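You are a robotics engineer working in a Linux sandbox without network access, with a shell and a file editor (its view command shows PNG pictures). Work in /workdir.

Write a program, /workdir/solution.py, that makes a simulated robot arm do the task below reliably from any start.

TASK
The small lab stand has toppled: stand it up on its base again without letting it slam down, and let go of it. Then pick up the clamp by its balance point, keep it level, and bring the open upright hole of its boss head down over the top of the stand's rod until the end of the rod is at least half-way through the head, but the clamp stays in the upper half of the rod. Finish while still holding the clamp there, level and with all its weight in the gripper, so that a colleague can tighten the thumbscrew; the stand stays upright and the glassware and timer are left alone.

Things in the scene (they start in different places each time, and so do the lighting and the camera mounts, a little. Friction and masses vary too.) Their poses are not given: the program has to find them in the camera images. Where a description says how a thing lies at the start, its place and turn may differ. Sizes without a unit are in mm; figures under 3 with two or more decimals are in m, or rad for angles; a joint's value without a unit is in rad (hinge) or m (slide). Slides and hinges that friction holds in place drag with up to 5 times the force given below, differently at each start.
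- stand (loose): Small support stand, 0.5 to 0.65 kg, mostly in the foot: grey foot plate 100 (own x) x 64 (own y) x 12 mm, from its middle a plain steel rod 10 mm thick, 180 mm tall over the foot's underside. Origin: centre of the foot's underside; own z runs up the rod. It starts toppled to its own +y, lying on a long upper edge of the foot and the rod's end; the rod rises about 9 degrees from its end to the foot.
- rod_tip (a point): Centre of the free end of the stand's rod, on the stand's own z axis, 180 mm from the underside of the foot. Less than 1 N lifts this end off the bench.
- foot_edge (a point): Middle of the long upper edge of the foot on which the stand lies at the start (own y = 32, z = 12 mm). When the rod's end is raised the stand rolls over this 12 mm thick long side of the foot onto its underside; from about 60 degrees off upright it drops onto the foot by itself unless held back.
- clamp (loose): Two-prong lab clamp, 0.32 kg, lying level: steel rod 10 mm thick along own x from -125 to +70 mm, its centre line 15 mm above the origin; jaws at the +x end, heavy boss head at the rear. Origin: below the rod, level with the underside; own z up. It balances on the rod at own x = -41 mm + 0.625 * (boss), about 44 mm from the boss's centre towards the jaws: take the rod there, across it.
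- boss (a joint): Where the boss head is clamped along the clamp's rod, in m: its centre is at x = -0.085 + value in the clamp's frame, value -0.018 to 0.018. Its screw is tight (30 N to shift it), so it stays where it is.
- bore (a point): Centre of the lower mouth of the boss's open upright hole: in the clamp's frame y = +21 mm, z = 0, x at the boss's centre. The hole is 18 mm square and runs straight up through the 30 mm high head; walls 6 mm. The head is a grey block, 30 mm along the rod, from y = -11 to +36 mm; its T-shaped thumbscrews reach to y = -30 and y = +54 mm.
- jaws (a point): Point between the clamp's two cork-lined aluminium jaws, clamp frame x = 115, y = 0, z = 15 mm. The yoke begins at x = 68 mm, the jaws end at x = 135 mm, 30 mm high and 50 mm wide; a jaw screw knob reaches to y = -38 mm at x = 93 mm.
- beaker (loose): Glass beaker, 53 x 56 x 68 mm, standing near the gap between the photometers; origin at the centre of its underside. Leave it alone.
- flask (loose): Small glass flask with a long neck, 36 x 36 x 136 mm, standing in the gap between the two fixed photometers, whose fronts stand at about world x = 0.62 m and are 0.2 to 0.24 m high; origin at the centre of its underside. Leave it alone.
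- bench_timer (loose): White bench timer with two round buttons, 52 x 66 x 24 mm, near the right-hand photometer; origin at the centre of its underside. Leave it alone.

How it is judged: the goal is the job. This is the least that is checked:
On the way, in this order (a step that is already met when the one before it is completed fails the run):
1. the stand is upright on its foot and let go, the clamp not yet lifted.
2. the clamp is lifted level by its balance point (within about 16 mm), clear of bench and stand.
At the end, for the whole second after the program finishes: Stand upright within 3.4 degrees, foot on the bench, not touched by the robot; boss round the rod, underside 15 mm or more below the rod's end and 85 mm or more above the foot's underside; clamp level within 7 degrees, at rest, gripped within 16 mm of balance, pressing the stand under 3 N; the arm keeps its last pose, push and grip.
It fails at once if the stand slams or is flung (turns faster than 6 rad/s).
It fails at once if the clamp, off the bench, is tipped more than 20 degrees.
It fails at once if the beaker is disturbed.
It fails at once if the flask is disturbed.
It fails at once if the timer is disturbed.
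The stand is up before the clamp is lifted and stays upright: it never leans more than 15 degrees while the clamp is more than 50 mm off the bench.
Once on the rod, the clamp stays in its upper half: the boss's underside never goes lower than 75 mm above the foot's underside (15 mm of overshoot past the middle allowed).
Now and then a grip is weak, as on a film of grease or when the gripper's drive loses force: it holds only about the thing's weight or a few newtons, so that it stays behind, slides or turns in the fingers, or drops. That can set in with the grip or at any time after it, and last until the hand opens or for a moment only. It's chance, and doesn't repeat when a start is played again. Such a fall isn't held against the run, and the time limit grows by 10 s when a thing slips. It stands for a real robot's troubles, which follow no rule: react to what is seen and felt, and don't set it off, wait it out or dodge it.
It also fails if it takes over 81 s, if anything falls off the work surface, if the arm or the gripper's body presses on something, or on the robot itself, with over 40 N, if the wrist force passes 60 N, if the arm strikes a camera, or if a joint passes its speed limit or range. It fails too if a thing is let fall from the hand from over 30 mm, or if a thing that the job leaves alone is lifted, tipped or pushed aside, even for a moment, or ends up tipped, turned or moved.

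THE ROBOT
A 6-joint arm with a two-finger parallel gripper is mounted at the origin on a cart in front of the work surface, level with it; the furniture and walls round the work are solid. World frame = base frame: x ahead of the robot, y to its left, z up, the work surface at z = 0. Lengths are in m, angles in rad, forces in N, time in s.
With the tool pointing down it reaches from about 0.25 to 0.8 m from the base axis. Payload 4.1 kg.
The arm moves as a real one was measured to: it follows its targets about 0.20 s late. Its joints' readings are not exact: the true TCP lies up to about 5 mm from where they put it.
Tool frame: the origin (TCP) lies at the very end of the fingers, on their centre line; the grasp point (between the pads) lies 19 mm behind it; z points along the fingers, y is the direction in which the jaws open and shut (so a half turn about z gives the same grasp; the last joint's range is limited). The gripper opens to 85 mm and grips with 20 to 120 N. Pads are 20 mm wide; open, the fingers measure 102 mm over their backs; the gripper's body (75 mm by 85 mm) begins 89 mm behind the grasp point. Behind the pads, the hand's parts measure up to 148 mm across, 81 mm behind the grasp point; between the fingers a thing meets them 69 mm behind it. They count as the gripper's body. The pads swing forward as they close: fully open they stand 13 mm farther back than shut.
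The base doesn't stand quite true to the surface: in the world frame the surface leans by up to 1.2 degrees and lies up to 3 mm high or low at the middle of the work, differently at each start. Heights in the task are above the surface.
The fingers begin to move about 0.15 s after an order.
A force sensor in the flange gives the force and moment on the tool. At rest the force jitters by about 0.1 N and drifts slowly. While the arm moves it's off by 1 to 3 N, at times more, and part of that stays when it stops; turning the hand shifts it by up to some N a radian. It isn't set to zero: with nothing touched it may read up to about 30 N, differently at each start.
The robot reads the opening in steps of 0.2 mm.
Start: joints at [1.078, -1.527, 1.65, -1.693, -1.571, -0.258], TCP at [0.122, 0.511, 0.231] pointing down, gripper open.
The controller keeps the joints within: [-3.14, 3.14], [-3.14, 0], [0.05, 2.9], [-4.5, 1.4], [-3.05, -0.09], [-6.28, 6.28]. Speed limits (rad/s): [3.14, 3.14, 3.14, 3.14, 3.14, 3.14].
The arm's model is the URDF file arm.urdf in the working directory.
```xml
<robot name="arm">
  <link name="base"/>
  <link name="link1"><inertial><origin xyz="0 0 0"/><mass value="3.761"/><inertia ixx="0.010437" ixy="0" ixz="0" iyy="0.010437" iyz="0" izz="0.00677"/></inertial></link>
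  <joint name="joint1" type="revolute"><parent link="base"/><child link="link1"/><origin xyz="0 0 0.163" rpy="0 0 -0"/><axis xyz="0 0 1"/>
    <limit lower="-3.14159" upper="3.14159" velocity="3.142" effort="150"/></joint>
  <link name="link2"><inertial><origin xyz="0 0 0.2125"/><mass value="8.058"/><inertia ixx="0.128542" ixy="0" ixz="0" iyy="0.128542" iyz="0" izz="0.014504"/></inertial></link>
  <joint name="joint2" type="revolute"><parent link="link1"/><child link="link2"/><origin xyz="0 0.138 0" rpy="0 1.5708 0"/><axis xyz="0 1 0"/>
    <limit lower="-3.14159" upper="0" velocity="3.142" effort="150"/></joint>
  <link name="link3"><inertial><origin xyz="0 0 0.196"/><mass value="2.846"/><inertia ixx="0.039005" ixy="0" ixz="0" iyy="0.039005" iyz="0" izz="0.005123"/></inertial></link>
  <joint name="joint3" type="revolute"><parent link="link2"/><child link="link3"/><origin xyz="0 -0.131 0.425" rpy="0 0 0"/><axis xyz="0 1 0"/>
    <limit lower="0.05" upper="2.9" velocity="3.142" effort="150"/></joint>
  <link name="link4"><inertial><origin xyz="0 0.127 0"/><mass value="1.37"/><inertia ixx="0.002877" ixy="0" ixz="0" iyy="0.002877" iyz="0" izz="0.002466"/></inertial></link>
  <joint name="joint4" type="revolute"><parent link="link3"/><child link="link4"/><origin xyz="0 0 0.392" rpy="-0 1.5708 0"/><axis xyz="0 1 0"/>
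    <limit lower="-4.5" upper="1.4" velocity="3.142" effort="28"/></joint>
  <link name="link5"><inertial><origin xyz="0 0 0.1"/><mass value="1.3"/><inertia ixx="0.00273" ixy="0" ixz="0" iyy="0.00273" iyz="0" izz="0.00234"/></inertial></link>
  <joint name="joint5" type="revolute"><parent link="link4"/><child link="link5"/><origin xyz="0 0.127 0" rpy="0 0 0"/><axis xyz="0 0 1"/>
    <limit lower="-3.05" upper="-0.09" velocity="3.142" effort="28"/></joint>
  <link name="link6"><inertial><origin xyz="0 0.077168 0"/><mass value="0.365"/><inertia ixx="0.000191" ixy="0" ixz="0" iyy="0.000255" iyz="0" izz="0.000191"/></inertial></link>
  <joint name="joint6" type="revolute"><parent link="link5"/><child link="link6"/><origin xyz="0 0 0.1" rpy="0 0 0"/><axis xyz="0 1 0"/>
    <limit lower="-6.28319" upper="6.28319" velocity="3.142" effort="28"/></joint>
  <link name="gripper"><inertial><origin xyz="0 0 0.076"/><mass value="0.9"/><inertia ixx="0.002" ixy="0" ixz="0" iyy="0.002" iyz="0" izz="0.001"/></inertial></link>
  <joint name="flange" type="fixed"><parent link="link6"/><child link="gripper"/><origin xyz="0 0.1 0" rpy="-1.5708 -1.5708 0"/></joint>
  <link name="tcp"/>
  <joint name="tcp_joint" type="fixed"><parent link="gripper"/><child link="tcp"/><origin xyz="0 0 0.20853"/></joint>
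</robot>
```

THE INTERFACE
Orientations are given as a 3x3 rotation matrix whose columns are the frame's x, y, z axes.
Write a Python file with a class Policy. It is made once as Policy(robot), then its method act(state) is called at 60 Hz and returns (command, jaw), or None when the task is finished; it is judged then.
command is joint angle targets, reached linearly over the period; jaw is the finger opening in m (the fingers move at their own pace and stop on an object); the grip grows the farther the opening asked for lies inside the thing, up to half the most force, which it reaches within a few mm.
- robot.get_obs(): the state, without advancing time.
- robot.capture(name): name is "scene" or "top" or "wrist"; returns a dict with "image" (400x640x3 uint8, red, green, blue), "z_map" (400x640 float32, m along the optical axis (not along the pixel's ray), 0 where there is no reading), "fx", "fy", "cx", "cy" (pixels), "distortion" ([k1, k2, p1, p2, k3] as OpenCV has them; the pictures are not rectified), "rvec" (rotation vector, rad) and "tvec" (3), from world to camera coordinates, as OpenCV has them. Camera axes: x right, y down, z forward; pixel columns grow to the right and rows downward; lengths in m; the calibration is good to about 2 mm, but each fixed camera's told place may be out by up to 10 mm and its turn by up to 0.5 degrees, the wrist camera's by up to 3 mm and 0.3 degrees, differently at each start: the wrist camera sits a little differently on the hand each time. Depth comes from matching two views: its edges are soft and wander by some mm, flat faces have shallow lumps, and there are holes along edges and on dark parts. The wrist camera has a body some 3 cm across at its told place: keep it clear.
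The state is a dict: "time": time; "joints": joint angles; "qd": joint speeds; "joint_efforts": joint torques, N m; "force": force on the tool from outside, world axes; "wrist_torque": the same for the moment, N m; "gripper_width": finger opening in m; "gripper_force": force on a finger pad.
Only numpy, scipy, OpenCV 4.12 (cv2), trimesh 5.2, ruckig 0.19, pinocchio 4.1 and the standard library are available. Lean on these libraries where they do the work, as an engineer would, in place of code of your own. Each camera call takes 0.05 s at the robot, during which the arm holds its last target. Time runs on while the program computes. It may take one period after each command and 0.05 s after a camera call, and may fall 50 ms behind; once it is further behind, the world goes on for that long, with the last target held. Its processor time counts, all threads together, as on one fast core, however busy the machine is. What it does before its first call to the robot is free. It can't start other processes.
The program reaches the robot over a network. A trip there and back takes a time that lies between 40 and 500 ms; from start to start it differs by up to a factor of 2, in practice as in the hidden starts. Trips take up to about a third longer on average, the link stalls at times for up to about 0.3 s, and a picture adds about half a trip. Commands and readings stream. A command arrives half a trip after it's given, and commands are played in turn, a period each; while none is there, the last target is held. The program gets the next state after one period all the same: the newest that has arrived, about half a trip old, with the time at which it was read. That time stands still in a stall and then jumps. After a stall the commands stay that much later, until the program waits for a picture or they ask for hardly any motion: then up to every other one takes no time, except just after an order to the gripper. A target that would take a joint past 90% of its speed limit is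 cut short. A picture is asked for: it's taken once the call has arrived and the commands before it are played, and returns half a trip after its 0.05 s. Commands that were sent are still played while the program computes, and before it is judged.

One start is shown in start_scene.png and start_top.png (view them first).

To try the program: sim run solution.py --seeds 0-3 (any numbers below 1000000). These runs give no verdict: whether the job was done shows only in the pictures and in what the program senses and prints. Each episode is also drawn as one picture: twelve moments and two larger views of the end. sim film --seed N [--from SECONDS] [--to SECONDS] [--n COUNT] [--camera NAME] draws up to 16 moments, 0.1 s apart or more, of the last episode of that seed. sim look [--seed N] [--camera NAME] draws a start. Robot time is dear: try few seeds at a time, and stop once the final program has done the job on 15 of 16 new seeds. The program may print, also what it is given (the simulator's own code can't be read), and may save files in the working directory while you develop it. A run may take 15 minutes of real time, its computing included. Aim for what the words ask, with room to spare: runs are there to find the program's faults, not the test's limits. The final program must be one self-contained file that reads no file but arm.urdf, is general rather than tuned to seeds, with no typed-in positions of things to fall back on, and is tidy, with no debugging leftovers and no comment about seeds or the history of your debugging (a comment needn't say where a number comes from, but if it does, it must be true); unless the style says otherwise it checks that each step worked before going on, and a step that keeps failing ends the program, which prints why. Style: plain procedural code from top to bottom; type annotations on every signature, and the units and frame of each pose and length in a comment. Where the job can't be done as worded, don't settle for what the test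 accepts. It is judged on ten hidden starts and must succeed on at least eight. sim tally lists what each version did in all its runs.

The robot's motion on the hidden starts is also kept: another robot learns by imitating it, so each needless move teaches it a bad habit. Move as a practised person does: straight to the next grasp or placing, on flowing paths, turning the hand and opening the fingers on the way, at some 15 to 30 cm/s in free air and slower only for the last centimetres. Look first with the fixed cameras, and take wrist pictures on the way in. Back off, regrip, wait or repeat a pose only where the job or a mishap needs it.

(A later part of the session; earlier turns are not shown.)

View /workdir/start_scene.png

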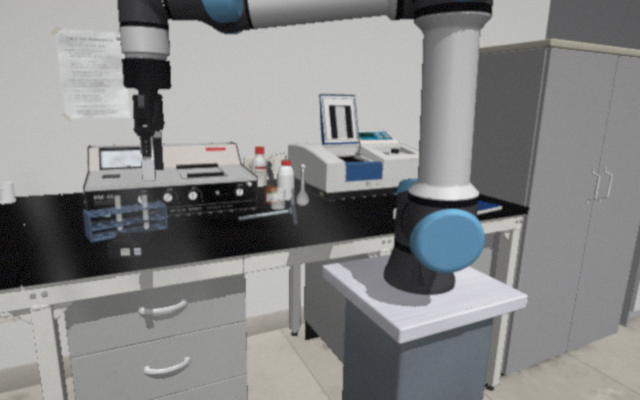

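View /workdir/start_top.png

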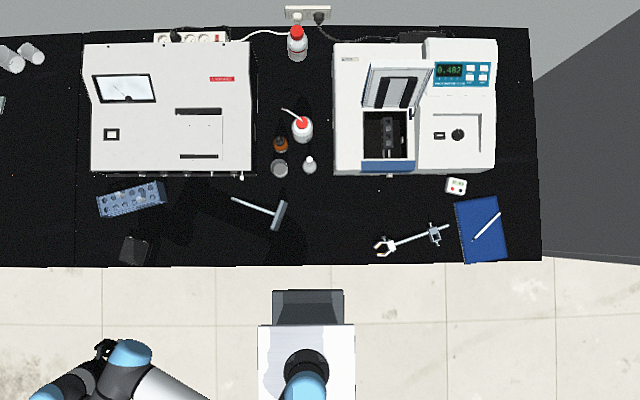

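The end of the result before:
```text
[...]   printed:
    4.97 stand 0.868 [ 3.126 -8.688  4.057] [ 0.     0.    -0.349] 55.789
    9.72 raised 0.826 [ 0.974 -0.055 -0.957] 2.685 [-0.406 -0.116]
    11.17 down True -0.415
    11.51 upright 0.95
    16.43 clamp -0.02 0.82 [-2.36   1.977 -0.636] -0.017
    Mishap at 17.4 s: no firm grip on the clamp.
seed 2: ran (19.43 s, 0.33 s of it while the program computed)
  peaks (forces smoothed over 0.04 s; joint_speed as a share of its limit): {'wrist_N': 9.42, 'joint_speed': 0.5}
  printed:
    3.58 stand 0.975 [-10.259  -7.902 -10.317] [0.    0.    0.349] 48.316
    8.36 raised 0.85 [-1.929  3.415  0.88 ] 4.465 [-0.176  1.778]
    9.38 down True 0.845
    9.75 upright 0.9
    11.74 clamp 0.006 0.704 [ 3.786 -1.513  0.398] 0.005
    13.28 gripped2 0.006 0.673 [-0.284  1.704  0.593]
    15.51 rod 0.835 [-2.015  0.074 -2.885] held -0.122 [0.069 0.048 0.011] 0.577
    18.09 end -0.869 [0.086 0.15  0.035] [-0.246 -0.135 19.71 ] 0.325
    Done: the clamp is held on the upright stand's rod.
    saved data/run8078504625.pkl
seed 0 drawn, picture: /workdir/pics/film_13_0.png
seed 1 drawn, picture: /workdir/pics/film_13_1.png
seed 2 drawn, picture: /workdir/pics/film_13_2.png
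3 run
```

View /workdir/pics/film_13_1.png

View /workdir/pics/film_13_0.png

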